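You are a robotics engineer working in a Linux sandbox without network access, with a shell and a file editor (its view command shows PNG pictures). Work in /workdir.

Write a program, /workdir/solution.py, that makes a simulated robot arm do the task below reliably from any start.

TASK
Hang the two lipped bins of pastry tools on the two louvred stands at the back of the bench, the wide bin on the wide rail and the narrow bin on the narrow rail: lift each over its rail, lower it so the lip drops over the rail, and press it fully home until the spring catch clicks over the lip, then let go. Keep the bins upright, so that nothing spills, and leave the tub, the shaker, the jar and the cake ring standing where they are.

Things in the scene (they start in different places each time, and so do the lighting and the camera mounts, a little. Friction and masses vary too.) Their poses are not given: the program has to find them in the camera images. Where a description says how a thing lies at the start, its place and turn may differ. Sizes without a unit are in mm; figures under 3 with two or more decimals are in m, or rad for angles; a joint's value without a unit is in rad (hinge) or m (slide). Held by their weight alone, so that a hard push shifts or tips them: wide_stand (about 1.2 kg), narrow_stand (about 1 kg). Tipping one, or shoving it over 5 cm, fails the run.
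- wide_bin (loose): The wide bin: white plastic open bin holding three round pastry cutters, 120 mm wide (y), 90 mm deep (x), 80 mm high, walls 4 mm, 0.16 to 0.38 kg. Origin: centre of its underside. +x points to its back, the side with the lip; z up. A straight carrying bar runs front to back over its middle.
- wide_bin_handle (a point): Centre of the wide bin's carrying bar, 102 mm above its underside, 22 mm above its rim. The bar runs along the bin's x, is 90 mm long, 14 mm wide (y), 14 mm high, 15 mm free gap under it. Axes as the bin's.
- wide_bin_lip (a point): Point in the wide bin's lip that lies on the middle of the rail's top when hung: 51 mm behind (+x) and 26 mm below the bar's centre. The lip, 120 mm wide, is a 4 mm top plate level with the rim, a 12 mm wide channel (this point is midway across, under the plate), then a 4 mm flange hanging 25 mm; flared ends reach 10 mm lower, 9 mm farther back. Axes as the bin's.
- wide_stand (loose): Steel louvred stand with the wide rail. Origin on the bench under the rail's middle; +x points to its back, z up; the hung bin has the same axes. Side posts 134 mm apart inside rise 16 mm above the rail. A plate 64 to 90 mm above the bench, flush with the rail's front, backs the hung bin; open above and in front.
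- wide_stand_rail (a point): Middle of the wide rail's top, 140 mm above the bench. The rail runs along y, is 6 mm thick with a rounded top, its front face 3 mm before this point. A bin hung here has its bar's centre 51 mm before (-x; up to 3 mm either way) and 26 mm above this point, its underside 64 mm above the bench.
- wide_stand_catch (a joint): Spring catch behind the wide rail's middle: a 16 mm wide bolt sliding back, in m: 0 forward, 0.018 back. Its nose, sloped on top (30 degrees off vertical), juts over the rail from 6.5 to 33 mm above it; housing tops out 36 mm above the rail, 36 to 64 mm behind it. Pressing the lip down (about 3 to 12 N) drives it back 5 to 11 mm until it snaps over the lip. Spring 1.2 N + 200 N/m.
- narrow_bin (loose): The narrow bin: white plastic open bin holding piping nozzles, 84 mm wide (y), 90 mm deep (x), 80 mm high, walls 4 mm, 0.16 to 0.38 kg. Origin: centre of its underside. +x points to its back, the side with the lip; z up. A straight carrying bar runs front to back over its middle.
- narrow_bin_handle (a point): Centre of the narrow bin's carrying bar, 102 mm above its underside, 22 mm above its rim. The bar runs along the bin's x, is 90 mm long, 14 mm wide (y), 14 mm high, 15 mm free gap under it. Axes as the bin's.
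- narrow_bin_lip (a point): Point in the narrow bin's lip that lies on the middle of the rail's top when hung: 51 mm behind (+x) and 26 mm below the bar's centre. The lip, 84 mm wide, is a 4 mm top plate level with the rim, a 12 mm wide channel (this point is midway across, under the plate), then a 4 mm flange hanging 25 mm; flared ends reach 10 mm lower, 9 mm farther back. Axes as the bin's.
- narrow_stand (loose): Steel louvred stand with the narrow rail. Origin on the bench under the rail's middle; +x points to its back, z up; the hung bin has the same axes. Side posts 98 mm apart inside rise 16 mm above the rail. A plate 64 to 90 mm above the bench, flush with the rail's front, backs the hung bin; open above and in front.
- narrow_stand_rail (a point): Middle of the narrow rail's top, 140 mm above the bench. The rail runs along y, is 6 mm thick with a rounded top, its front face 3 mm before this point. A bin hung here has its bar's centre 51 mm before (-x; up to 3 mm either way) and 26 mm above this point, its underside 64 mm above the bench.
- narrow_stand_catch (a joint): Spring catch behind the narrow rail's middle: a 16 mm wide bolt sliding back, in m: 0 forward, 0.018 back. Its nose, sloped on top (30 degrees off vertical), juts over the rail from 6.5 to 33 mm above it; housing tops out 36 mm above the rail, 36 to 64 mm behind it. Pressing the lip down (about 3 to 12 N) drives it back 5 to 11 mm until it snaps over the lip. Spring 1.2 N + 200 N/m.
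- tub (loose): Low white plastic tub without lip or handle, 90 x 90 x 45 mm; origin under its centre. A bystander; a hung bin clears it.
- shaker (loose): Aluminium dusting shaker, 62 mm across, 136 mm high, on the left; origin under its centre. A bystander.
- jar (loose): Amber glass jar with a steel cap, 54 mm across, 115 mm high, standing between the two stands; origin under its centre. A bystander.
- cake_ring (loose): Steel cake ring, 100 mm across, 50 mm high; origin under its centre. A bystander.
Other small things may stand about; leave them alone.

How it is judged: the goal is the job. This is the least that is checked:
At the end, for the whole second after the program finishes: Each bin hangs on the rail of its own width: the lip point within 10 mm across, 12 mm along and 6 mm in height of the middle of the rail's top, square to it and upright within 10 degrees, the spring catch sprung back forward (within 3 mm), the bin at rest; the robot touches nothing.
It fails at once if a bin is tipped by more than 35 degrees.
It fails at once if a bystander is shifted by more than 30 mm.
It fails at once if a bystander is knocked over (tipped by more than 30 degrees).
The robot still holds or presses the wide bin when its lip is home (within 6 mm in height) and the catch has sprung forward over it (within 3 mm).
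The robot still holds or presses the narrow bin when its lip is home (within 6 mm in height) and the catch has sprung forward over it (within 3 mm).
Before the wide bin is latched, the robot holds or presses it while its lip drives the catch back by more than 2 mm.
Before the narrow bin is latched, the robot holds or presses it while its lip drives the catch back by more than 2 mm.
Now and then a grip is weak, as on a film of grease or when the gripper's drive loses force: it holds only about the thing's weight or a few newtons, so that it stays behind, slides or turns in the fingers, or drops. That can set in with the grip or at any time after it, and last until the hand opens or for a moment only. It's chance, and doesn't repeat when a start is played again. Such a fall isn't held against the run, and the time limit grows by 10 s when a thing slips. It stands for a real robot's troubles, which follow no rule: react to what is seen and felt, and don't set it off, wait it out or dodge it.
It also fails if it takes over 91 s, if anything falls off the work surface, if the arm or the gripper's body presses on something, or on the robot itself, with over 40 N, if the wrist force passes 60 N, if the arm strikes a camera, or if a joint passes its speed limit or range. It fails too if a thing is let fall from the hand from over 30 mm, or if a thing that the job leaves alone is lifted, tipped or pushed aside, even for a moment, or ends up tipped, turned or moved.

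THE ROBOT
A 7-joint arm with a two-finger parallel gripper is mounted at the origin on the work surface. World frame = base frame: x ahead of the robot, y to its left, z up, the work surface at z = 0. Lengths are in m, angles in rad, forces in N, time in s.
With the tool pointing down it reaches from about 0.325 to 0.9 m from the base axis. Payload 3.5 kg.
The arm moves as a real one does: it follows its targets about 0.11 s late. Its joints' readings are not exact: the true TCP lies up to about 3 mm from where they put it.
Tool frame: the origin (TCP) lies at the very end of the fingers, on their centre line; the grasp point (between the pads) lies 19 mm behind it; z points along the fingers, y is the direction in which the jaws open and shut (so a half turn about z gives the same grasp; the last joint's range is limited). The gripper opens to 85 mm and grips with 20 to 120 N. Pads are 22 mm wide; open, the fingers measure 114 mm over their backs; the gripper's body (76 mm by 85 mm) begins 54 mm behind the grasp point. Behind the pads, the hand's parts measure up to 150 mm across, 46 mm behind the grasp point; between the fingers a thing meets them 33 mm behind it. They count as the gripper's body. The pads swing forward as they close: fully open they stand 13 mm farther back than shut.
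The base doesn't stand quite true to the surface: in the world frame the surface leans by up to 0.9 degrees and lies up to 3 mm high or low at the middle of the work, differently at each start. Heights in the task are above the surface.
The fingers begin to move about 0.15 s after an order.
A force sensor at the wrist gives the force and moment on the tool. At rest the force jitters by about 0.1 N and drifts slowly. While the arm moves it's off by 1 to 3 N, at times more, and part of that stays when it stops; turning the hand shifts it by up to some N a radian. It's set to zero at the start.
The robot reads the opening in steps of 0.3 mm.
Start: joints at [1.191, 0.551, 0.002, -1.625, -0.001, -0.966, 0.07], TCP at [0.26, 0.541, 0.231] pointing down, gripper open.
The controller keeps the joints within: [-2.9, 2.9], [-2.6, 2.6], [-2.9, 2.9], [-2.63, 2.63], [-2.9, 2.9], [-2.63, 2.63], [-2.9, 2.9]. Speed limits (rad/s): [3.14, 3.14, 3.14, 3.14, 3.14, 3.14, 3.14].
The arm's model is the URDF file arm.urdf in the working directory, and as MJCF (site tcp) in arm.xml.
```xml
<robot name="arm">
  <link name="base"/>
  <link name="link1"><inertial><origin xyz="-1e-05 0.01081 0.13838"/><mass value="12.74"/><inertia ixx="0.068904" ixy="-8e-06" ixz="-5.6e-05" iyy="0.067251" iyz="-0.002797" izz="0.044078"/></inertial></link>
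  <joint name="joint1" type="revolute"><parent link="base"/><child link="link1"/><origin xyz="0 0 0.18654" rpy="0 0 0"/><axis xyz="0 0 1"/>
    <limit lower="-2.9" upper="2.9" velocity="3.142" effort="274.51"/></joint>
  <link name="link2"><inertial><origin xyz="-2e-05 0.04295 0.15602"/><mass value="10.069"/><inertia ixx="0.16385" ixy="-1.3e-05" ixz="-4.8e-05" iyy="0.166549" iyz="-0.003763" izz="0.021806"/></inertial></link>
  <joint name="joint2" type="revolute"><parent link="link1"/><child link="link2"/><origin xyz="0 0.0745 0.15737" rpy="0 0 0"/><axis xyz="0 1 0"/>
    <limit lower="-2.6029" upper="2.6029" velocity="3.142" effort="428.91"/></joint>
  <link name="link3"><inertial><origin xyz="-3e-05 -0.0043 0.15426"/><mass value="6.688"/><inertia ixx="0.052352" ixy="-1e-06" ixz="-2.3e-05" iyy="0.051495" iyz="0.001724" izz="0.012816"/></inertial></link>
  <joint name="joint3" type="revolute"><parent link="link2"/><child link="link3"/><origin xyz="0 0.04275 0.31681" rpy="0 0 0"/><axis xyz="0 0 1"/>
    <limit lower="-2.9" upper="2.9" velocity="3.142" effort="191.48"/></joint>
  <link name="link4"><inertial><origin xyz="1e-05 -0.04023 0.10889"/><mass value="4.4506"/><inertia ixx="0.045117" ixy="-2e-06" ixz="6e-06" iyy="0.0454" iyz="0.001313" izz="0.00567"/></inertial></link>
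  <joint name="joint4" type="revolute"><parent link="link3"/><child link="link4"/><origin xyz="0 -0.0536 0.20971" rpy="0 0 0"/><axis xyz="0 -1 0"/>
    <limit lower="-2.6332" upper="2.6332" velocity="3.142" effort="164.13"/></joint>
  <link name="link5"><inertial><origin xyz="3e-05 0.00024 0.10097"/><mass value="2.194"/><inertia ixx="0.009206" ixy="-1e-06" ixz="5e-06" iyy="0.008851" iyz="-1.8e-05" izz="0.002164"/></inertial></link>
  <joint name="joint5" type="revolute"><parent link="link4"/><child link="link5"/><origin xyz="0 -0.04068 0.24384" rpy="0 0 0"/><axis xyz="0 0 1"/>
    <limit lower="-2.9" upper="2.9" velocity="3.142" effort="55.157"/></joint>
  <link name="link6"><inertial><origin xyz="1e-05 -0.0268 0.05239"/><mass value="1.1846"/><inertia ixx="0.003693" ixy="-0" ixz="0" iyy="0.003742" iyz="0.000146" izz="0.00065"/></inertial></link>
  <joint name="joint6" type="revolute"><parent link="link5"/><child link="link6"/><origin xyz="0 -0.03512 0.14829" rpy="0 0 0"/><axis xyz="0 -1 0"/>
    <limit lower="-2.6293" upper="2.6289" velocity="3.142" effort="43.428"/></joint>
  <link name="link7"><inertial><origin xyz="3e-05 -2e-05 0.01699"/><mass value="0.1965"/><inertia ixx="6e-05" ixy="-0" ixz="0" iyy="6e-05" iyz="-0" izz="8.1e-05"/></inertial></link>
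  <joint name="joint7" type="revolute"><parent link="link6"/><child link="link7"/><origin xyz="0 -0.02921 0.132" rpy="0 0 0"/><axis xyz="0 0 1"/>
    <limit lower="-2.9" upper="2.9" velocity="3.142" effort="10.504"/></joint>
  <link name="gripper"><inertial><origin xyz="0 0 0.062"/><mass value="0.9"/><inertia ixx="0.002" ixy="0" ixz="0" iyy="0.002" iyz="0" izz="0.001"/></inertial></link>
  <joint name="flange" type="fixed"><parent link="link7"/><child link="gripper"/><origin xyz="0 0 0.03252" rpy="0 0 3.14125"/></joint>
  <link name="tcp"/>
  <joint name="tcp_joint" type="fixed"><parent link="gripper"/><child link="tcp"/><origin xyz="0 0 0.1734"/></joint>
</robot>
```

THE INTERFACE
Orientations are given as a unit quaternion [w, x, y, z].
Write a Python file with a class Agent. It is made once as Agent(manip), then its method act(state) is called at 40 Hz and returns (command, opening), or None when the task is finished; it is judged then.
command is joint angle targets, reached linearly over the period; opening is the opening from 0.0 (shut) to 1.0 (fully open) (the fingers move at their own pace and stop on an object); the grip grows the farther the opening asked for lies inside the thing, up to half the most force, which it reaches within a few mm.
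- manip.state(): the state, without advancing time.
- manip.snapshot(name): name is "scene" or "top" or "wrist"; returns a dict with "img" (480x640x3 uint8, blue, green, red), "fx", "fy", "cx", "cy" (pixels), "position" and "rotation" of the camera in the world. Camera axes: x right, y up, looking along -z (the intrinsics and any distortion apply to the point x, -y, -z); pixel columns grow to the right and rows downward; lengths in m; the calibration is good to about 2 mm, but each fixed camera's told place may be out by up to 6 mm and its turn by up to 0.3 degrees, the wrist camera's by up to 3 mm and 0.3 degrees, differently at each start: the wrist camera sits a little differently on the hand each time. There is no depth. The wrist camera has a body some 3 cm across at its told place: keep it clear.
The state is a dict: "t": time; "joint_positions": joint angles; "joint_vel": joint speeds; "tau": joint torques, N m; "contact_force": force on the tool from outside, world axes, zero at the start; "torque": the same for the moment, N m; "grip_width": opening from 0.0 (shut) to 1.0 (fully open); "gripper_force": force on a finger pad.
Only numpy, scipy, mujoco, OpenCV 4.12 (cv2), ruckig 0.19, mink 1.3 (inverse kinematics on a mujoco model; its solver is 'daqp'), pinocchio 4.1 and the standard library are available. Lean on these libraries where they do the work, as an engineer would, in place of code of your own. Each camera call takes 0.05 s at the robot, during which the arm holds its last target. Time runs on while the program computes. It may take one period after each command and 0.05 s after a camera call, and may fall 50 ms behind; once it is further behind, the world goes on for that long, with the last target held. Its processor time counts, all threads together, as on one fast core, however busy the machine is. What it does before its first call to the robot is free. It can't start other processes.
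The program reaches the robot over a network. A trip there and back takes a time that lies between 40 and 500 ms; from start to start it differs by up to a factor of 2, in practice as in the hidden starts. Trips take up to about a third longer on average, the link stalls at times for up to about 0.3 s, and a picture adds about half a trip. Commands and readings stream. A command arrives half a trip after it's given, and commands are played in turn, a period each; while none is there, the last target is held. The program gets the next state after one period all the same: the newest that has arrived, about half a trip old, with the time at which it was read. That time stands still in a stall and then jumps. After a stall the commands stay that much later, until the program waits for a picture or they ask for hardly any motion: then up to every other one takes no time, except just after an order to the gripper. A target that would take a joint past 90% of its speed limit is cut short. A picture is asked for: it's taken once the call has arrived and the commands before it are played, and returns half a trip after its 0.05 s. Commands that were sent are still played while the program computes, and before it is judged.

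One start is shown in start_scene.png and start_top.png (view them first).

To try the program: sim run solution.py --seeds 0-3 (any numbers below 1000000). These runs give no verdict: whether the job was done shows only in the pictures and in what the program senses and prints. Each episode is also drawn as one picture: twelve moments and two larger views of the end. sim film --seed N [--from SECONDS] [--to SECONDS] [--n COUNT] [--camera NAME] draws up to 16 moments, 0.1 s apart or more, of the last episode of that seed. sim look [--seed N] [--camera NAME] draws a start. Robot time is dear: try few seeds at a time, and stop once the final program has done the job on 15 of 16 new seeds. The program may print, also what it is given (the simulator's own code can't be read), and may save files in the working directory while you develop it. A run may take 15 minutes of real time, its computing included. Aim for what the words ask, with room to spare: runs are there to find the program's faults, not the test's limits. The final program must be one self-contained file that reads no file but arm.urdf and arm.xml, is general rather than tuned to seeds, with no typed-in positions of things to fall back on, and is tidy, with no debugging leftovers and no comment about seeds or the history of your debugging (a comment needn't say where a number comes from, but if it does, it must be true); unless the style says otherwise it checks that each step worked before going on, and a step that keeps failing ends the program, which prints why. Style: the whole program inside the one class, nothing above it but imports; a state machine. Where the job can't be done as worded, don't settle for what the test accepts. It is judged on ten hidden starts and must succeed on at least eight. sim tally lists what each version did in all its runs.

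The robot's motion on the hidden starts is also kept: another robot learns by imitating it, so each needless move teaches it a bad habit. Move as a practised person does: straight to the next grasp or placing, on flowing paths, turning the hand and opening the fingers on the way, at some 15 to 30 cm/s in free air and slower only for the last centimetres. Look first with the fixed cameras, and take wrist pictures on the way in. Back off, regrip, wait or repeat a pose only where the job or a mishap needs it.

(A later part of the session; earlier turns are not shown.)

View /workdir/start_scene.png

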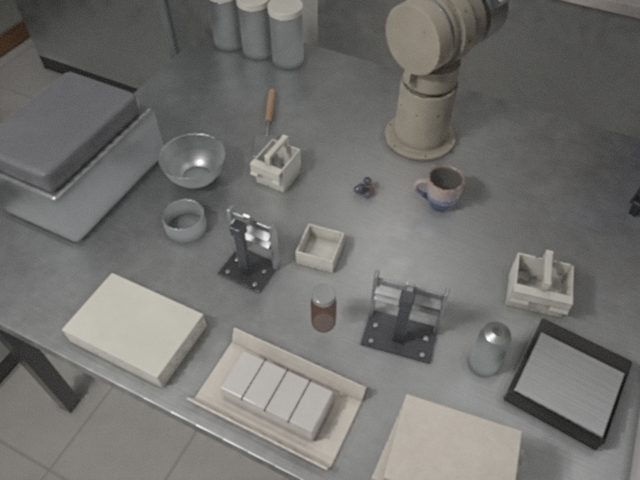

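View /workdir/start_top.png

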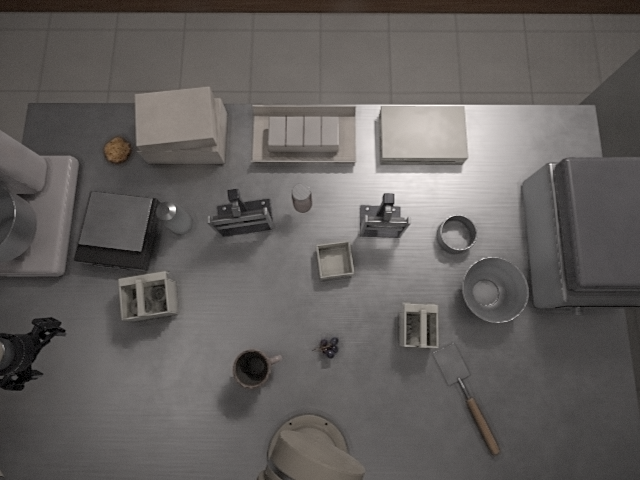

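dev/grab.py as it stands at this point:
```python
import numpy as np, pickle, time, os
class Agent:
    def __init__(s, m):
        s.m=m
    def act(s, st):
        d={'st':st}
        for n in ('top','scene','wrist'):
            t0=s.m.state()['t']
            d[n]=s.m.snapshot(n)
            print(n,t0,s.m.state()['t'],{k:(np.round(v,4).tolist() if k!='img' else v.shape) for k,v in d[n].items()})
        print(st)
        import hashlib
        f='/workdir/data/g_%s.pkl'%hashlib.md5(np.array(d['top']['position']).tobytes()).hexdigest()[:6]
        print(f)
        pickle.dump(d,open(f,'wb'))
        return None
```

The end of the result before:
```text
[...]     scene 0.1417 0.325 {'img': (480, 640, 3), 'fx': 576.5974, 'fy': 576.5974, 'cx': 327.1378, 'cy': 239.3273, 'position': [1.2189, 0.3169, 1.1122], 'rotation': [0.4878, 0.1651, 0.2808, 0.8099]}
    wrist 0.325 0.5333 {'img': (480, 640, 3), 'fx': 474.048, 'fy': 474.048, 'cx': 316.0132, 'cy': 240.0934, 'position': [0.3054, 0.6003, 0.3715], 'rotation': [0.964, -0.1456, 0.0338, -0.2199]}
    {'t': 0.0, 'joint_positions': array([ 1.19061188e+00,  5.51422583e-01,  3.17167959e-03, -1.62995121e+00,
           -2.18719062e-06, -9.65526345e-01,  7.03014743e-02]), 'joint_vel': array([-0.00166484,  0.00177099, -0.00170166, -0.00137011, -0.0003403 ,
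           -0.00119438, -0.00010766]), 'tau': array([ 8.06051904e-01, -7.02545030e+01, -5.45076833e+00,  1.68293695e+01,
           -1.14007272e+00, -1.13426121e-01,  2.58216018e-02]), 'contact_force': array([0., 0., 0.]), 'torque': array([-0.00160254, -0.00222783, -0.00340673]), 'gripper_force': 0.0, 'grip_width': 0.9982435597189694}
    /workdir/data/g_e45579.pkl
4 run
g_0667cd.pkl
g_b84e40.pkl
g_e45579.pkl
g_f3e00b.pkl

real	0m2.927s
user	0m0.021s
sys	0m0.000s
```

```bash
cd /workdir; mv data/g_b84e40.pkl data/s0.pkl; mv data/g_f3e00b.pkl data/s1.pkl; mv data/g_0667cd.pkl data/s2.pkl; mv data/g_e45579.pkl data/s3.pkl
sim run dev/grab.py --seeds 4-23 | grep -E "^seed|pkl" | paste - - | while read a b c d e f; do mv $f data/s${b%:}.pkl; done; ls data
cat > dev/common.py <<'E'
import numpy as np, pickle, cv2
from scipy.spatial.transform import Rotation as Ro
def load(i): return pickle.load(open(f'/workdir/data/s{i}.pkl','rb'))
def Rm(c): return Ro.from_quat(np.roll(c['rotation'],-1)).as_matrix()@np.diag([1,-1,-1])
def proj(c,P):
    X=(P-np.array(c['position']))@Rm(c)
    return np.stack([c['fx']*X[...,0]/X[...,2]+c['cx'],c['fy']*X[...,1]/X[...,2]+c['cy']],-1)
def ortho(c,z,x0=.2,x1=.9,y0=-.55,y1=.55,r=.002):
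    xs=np.arange(x1,x0,-r); ys=np.arange(y1,y0,-r)
    P=np.stack(np.broadcast_arrays(xs[:,None],ys[None],z),-1)
    u=proj(c,P).astype(np.float32)
    return cv2.remap(c['img'],u[...,0],u[...,1],cv2.INTER_CUBIC)
E
cd dev; python -c "
from common import *
for k in range(2):
    im=[ortho(load(i)['top'],.08) for i in range(12*k,12*k+12)]
    cv2.imwrite(f'/workdir/pics/m{k}.png',np.vstack([np.hstack(im[j:j+3]) for j in range(0,12,3)]))
import mujoco
m=mujoco.MjModel.from_xml_path('../arm.xml');d=mujoco.MjData(m)
for i in range(4):
    D=load(i);d.qpos[:]=D['st']['joint_positions'];mujoco.mj_kinematics(m,d);R=d.site_xmat[0].reshape(3,3);p=d.site_xpos[0]
    print(p,R.round(3),(D['wrist']['position']-p)@R,(R.T@Rm(D['wrist'])).round(3))
"
```

View /workdir/pics/m0.png

View /workdir/pics/m1.png

```text
s0.pkl
s1.pkl
s10.pkl
s11.pkl
s12.pkl
s13.pkl
s14.pkl
s15.pkl
s16.pkl
s17.pkl
s18.pkl
s19.pkl
s2.pkl
s20.pkl
s21.pkl
s22.pkl
s23.pkl
s3.pkl
s4.pkl
s5.pkl
s6.pkl
s7.pkl
s8.pkl
s9.pkl
[0.25838716 0.54050602 0.22579288] [[ 0.432  0.902 -0.005]
 [ 0.902 -0.432 -0.007]
 [-0.009 -0.001 -1.   ]] [ 0.0755559   0.01596356 -0.14256335] [[-0.001 -0.957 -0.29 ]
 [ 1.    -0.001 -0.   ]
 [-0.    -0.29   0.957]]
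[0.25860212 0.54149913 0.23109583] [[ 0.432  0.902 -0.002]
 [ 0.902 -0.432  0.001]
 [-0.    -0.002 -1.   ]] [ 0.07553306  0.01604751 -0.14260016] [[-0.001 -0.957 -0.29 ]
 [ 1.    -0.001 -0.   ]
 [-0.    -0.29   0.957]]
[0.25874593 0.54146681 0.23109928] [[ 0.432  0.902 -0.002]
 [ 0.902 -0.432  0.001]
 [ 0.    -0.002 -1.   ]] [ 0.07552339  0.01608119 -0.14260594] [[-0.001 -0.957 -0.29 ]
 [ 1.    -0.001 -0.   ]
 [-0.    -0.29   0.957]]
[0.25781655 0.53853485 0.22938799] [[ 0.433  0.902 -0.003]
 [ 0.902 -0.433 -0.004]
 [-0.005 -0.001 -1.   ]] [ 0.07551414  0.01598719 -0.14257218] [[-0.001 -0.957 -0.29 ]
 [ 1.    -0.001 -0.   ]
 [-0.    -0.29   0.957]]
```

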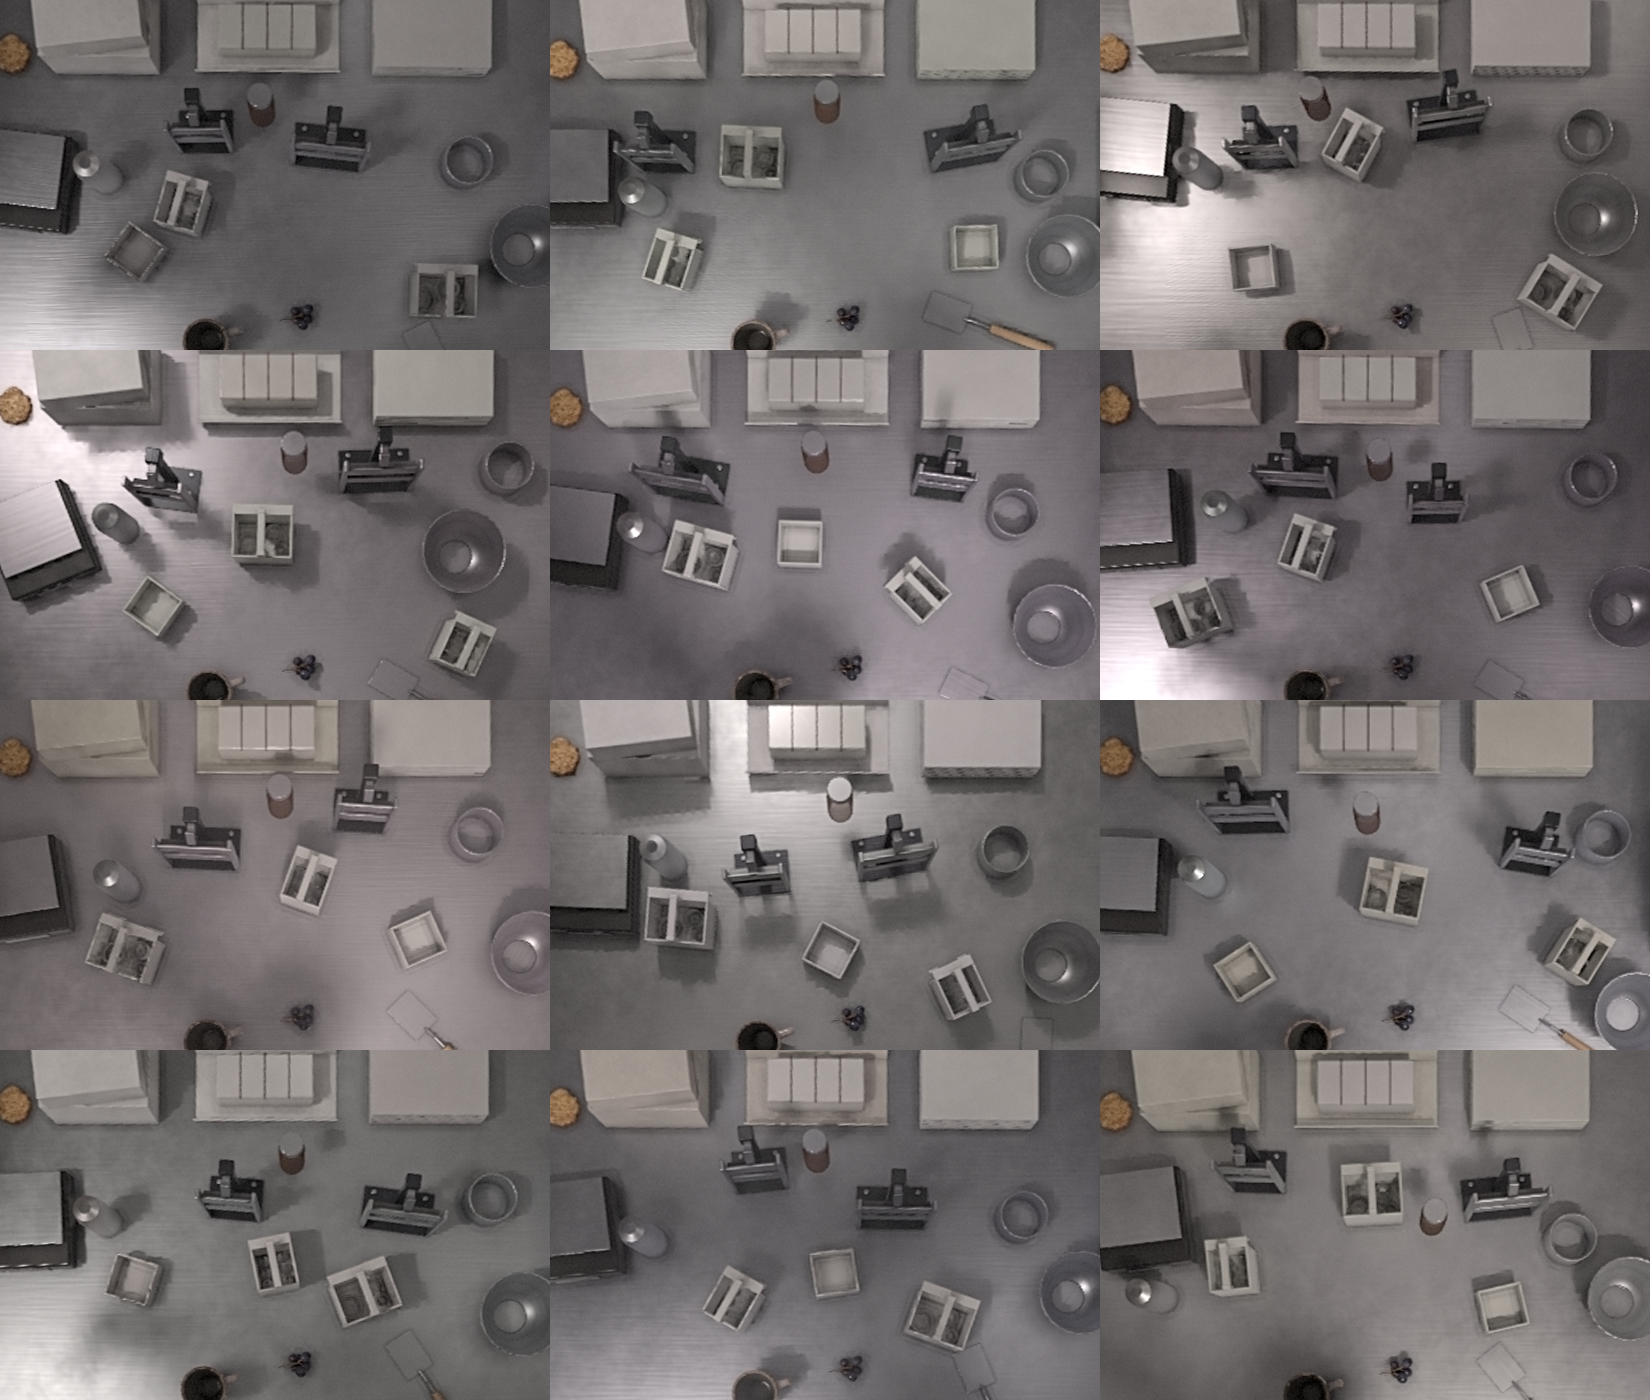

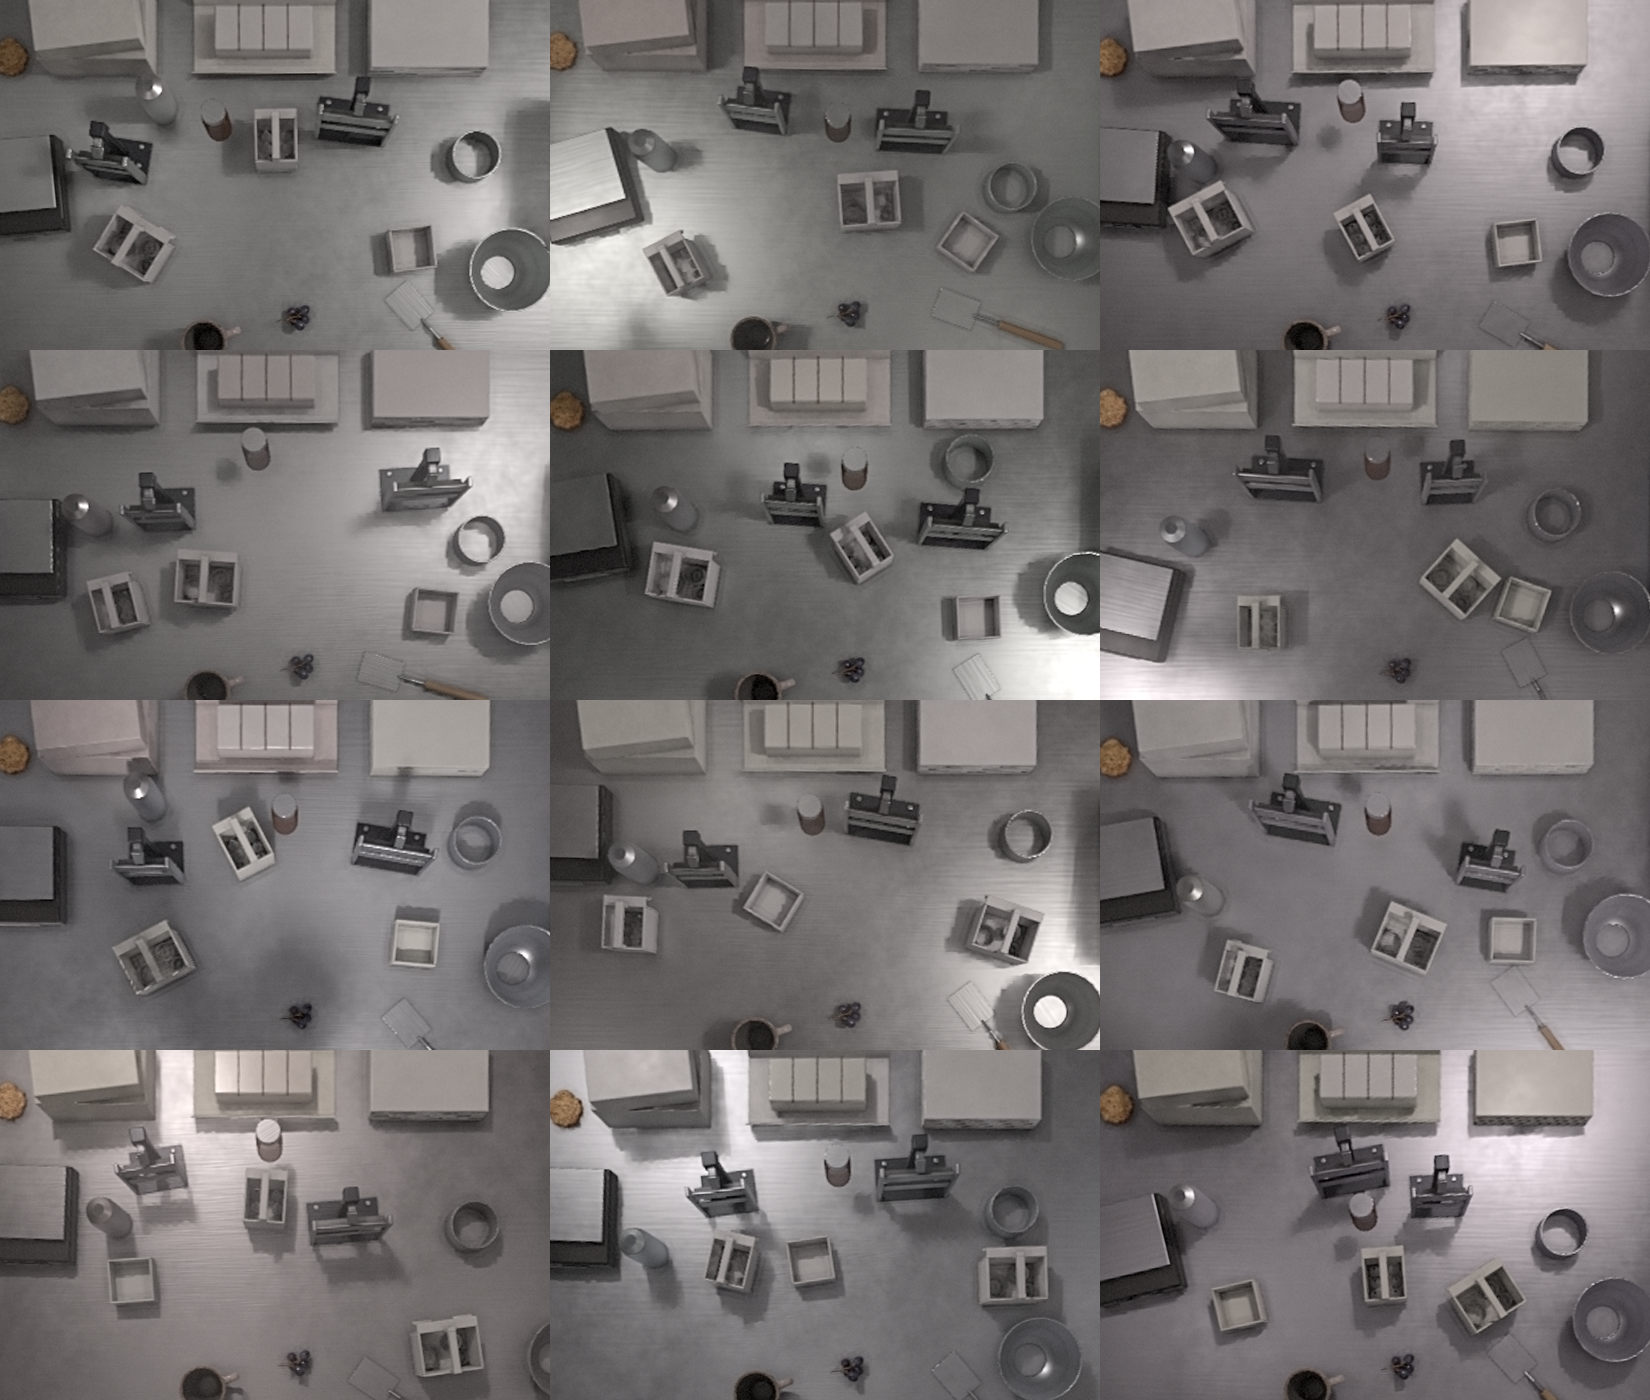

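```bash
cd /workdir; cat > dev/survey.py <<'E'
import numpy as np, pickle, mujoco
from scipy.spatial.transform import Rotation as Ro
class Agent:
    def __init__(s, m):
        s.m=m; s.M=mujoco.MjModel.from_xml_path('arm.xml'); s.D=mujoco.MjData(s.M); s.g=None
    def fk(s,q):
        s.D.qpos[:]=q; mujoco.mj_kinematics(s.M,s.D); mujoco.mj_comPos(s.M,s.D)
        return s.D.site_xpos[0].copy(), s.D.site_xmat[0].reshape(3,3).copy()
    def ik(s,x):
        c,n=np.cos(x[3]),np.sin(x[3]); R=np.array([[c,n,0],[n,-c,0],[0,0,-1]])
        q=s.q.copy()
        for i in range(4):
            p,r=s.fk(q); J=np.zeros((6,7)); mujoco.mj_jacSite(s.M,s.D,J[:3],J[3:],0); J[:,2]=0
            q+=np.linalg.pinv(J)@np.r_[x[:3]-p,Ro.from_matrix(R@r.T).as_rotvec()]
        s.q=q; return q
    def run(s):
        s.q=s.st['joint_positions'].copy(); p,R=s.fk(s.q); x=np.r_[p,np.arctan2(R[1,0],R[0,0])]
        out=[];log=[]
        for w in [(.42,.22,.27,-.15),(.48,.185,.17,-.15),(.52,.15,.27,0),(.60,.14,.25,0),(.72,.14,.24,0),(.64,.20,.24,1.5),(.58,-.1,.25,0),(.68,-.1,.24,0),(.61,-.17,.24,-1.5),(.54,-.13,.24,-2.6),(.33,-.40,.2,-1.57),(.41,-.34,.17,0),(.32,-.34,.17,0)]:
            w=np.array(w); n=int(40*max(.7,np.linalg.norm(w[:3]-x[:3])/.2,abs(w[3]-x[3])/1.))
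            for k in range(n+12):
                u=min(1,(k+1)/n); u=u**3*(10-15*u+6*u*u)
                yield s.ik(x+(w-x)*u),.55
                log.append((s.st,s.q))
            x=w; out.append(s.m.snapshot('wrist'))
        pickle.dump((out,log),open('/workdir/data/survey.pkl','wb'))
    def act(s, st):
        s.st=st
        if s.g is None: s.g=s.run()
        return next(s.g,None)
E
sim run dev/survey.py --seeds 0; cd dev; python -c "
from common import *
o,l=pickle.load(open('../data/survey.pkl','rb'))
im=[(255*(c['img']/255.)**.7).astype(np.uint8) for c in o]
cv2.imwrite('../pics/a.png',np.vstack([np.hstack([im[i] for i in r]) for r in ((2,3,4),(5,6,7),(8,9,0))]))
cv2.imwrite('../pics/b.png',np.vstack([np.hstack([im[i] for i in r]) for r in ((1,10),(11,12))]))
"
```

View /workdir/pics/a.png

View /workdir/pics/b.png

```text
seed 0: ran (22.91 s)
  peaks (forces smoothed over 0.04 s; joint_speed as a share of its limit): {'wrist_N': 1.73, 'joint_speed': 0.59}
seed 0 drawn, picture: /workdir/pics/film_25_0.png
1 run
```

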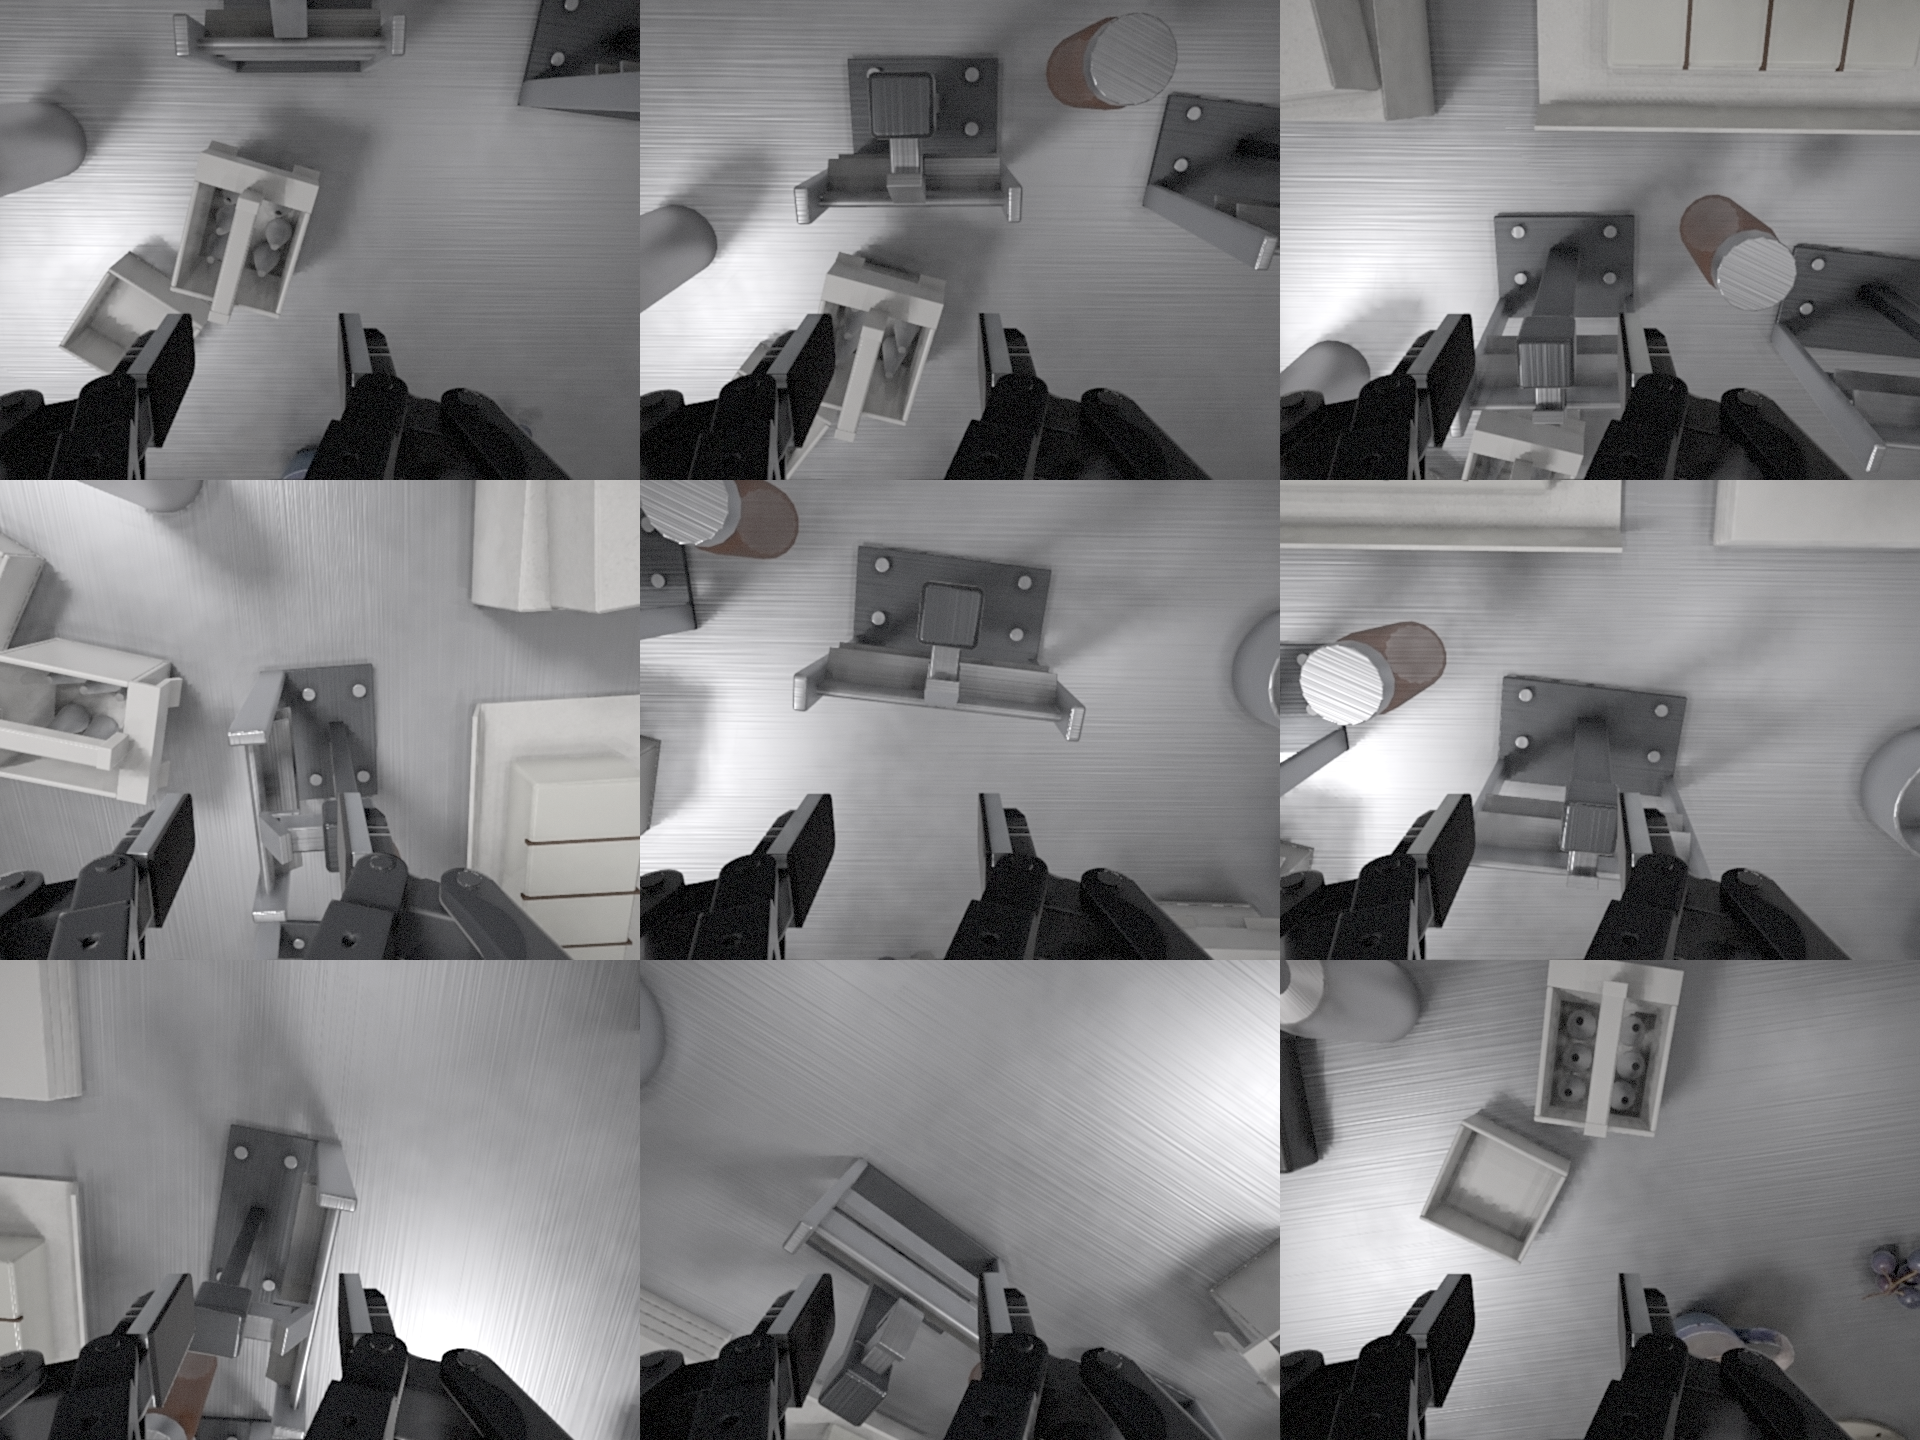

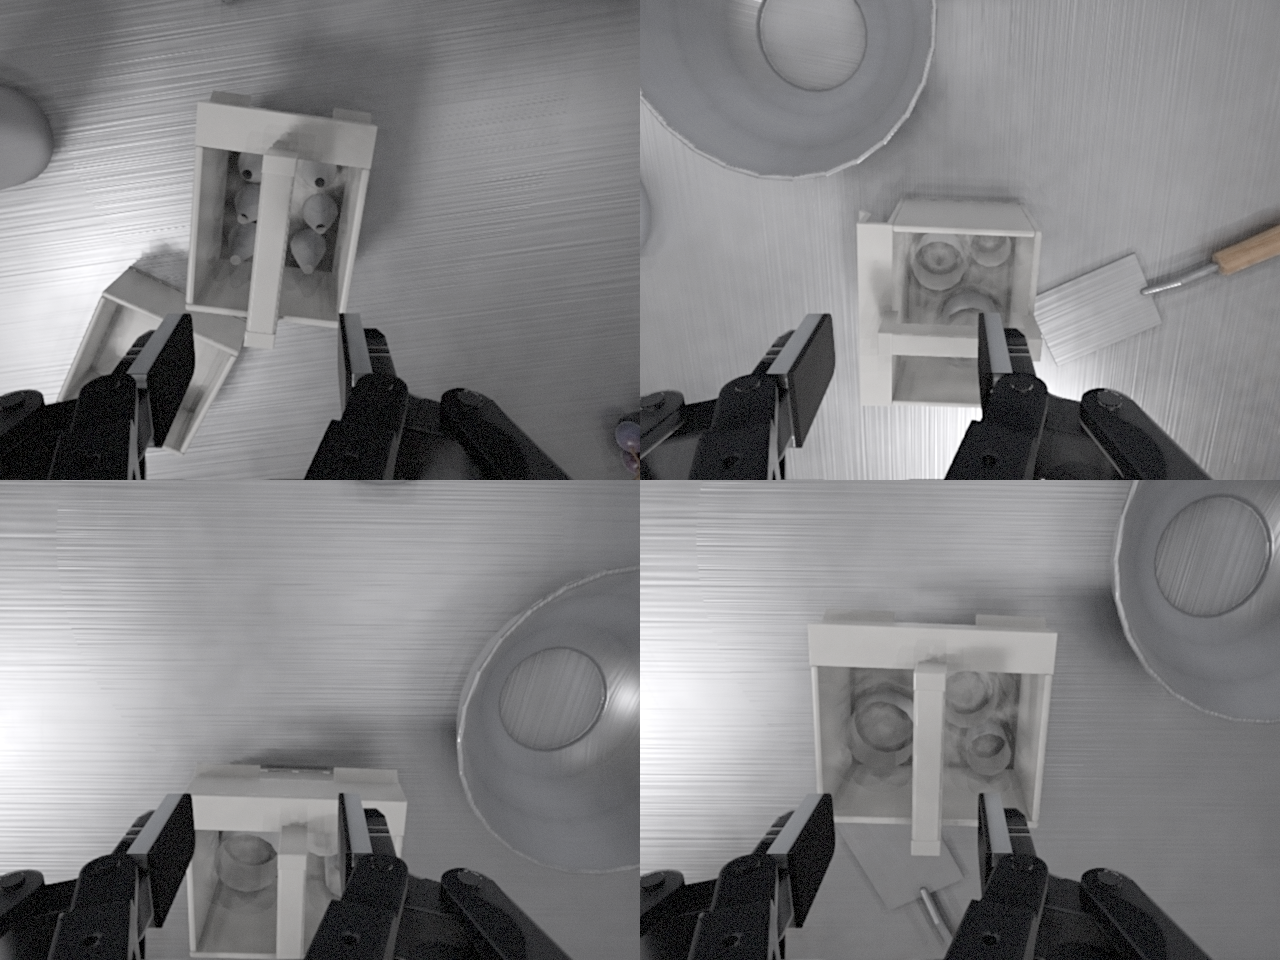

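```bash
cd /workdir/dev; cat > tri.py <<'E'
from common import *
o,l=pickle.load(open('../data/survey.pkl','rb'))
def tri(obs):
    A=0;b=0
    for i,(u,v) in obs.items():
        c=o[i];d=Rm(c)@[(u%640-c['cx'])/c['fx'],(v%480-c['cy'])/c['fy'],1];d/=np.linalg.norm(d);M=np.eye(3)-np.outer(d,d);A=A+M;b=b+M@c['position']
    return (np.linalg.solve(A,b)*1000).round(1)
for n,ob in dict(BR={3:(972,75),4:(1610,232),5:(363,776)},FR={3:(971,129),4:(1609,278),5:(315,779)},BL={4:(1518,232),5:(359,691)},FL={4:(1521,278),5:(308,694)},
 cL={3:(849,58),4:(1495,217),5:(372,664)},cR={3:(998,58),4:(1634,217),5:(377,795)},pL={2:(181,35),3:(800.5,205),5:(247,738)},pR={2:(398.5,35),3:(1014.5,204),5:(269,916)},h={3:(902,105),4:(1545,364)},
 wBL={6:(882,565),7:(1525,695),8:(241,1153)},wBR={6:(1024,582),7:(1661,711)},wFL={6:(878,618),7:(1522,742)},wFR={6:(1016,635),7:(1654,757),8:(291,1162)},wcL={6:(859,546),7:(1504,677)},wcR={6:(1051,570),7:(1687,699),8:(231,1125)},wpR={6:(1076,724),8:(338,1203)},wpL={6:(800,693),4:(1875,457)},wh={6:(951,615),7:(1589,827)}).items(): print(n,tri(ob))
def crop(i,x,y): return cv2.resize((255*(o[i]['img']/255.)**.7).astype(np.uint8)[y:y+300,x:x+320],None,fx=3,fy=3,interpolation=cv2.INTER_CUBIC)
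cv2.imwrite('../pics/a.png',np.vstack([np.hstack([crop(6,135,20),crop(5,160,170)]),np.hstack([crop(8,100,150),crop(9,110,180)])]))
E
python tri.py
```

View /workdir/pics/a.png

```text
BR [690.3 112.1  17.8]
FR [650.6 112.6  17.7]
BL [690.4 185.8  19.2]
FL [650.1 185.7  16.7]
cL [702.1 204.6  13.1]
cR [702.   92.8  15.5]
pL [623.2 200.2 162.8]
pR [623.1  94.1 161. ]
h [671.7 147.9 181.8]
wBL [660.1 -83.3 -58.8]
wBR [ 651.7 -167.8   16.5]
wFL [624.7 -54.7  14.4]
wFR [ 612.3 -164.    15.3]
wcL [678.1 -42.1   9.4]
wcR [ 661.  -189.5   11.8]
wpR [ 583.4 -178.1  160.7]
wpL [597.9 -36.1 158.5]
wh [ 639.3 -113.   178.5]
```

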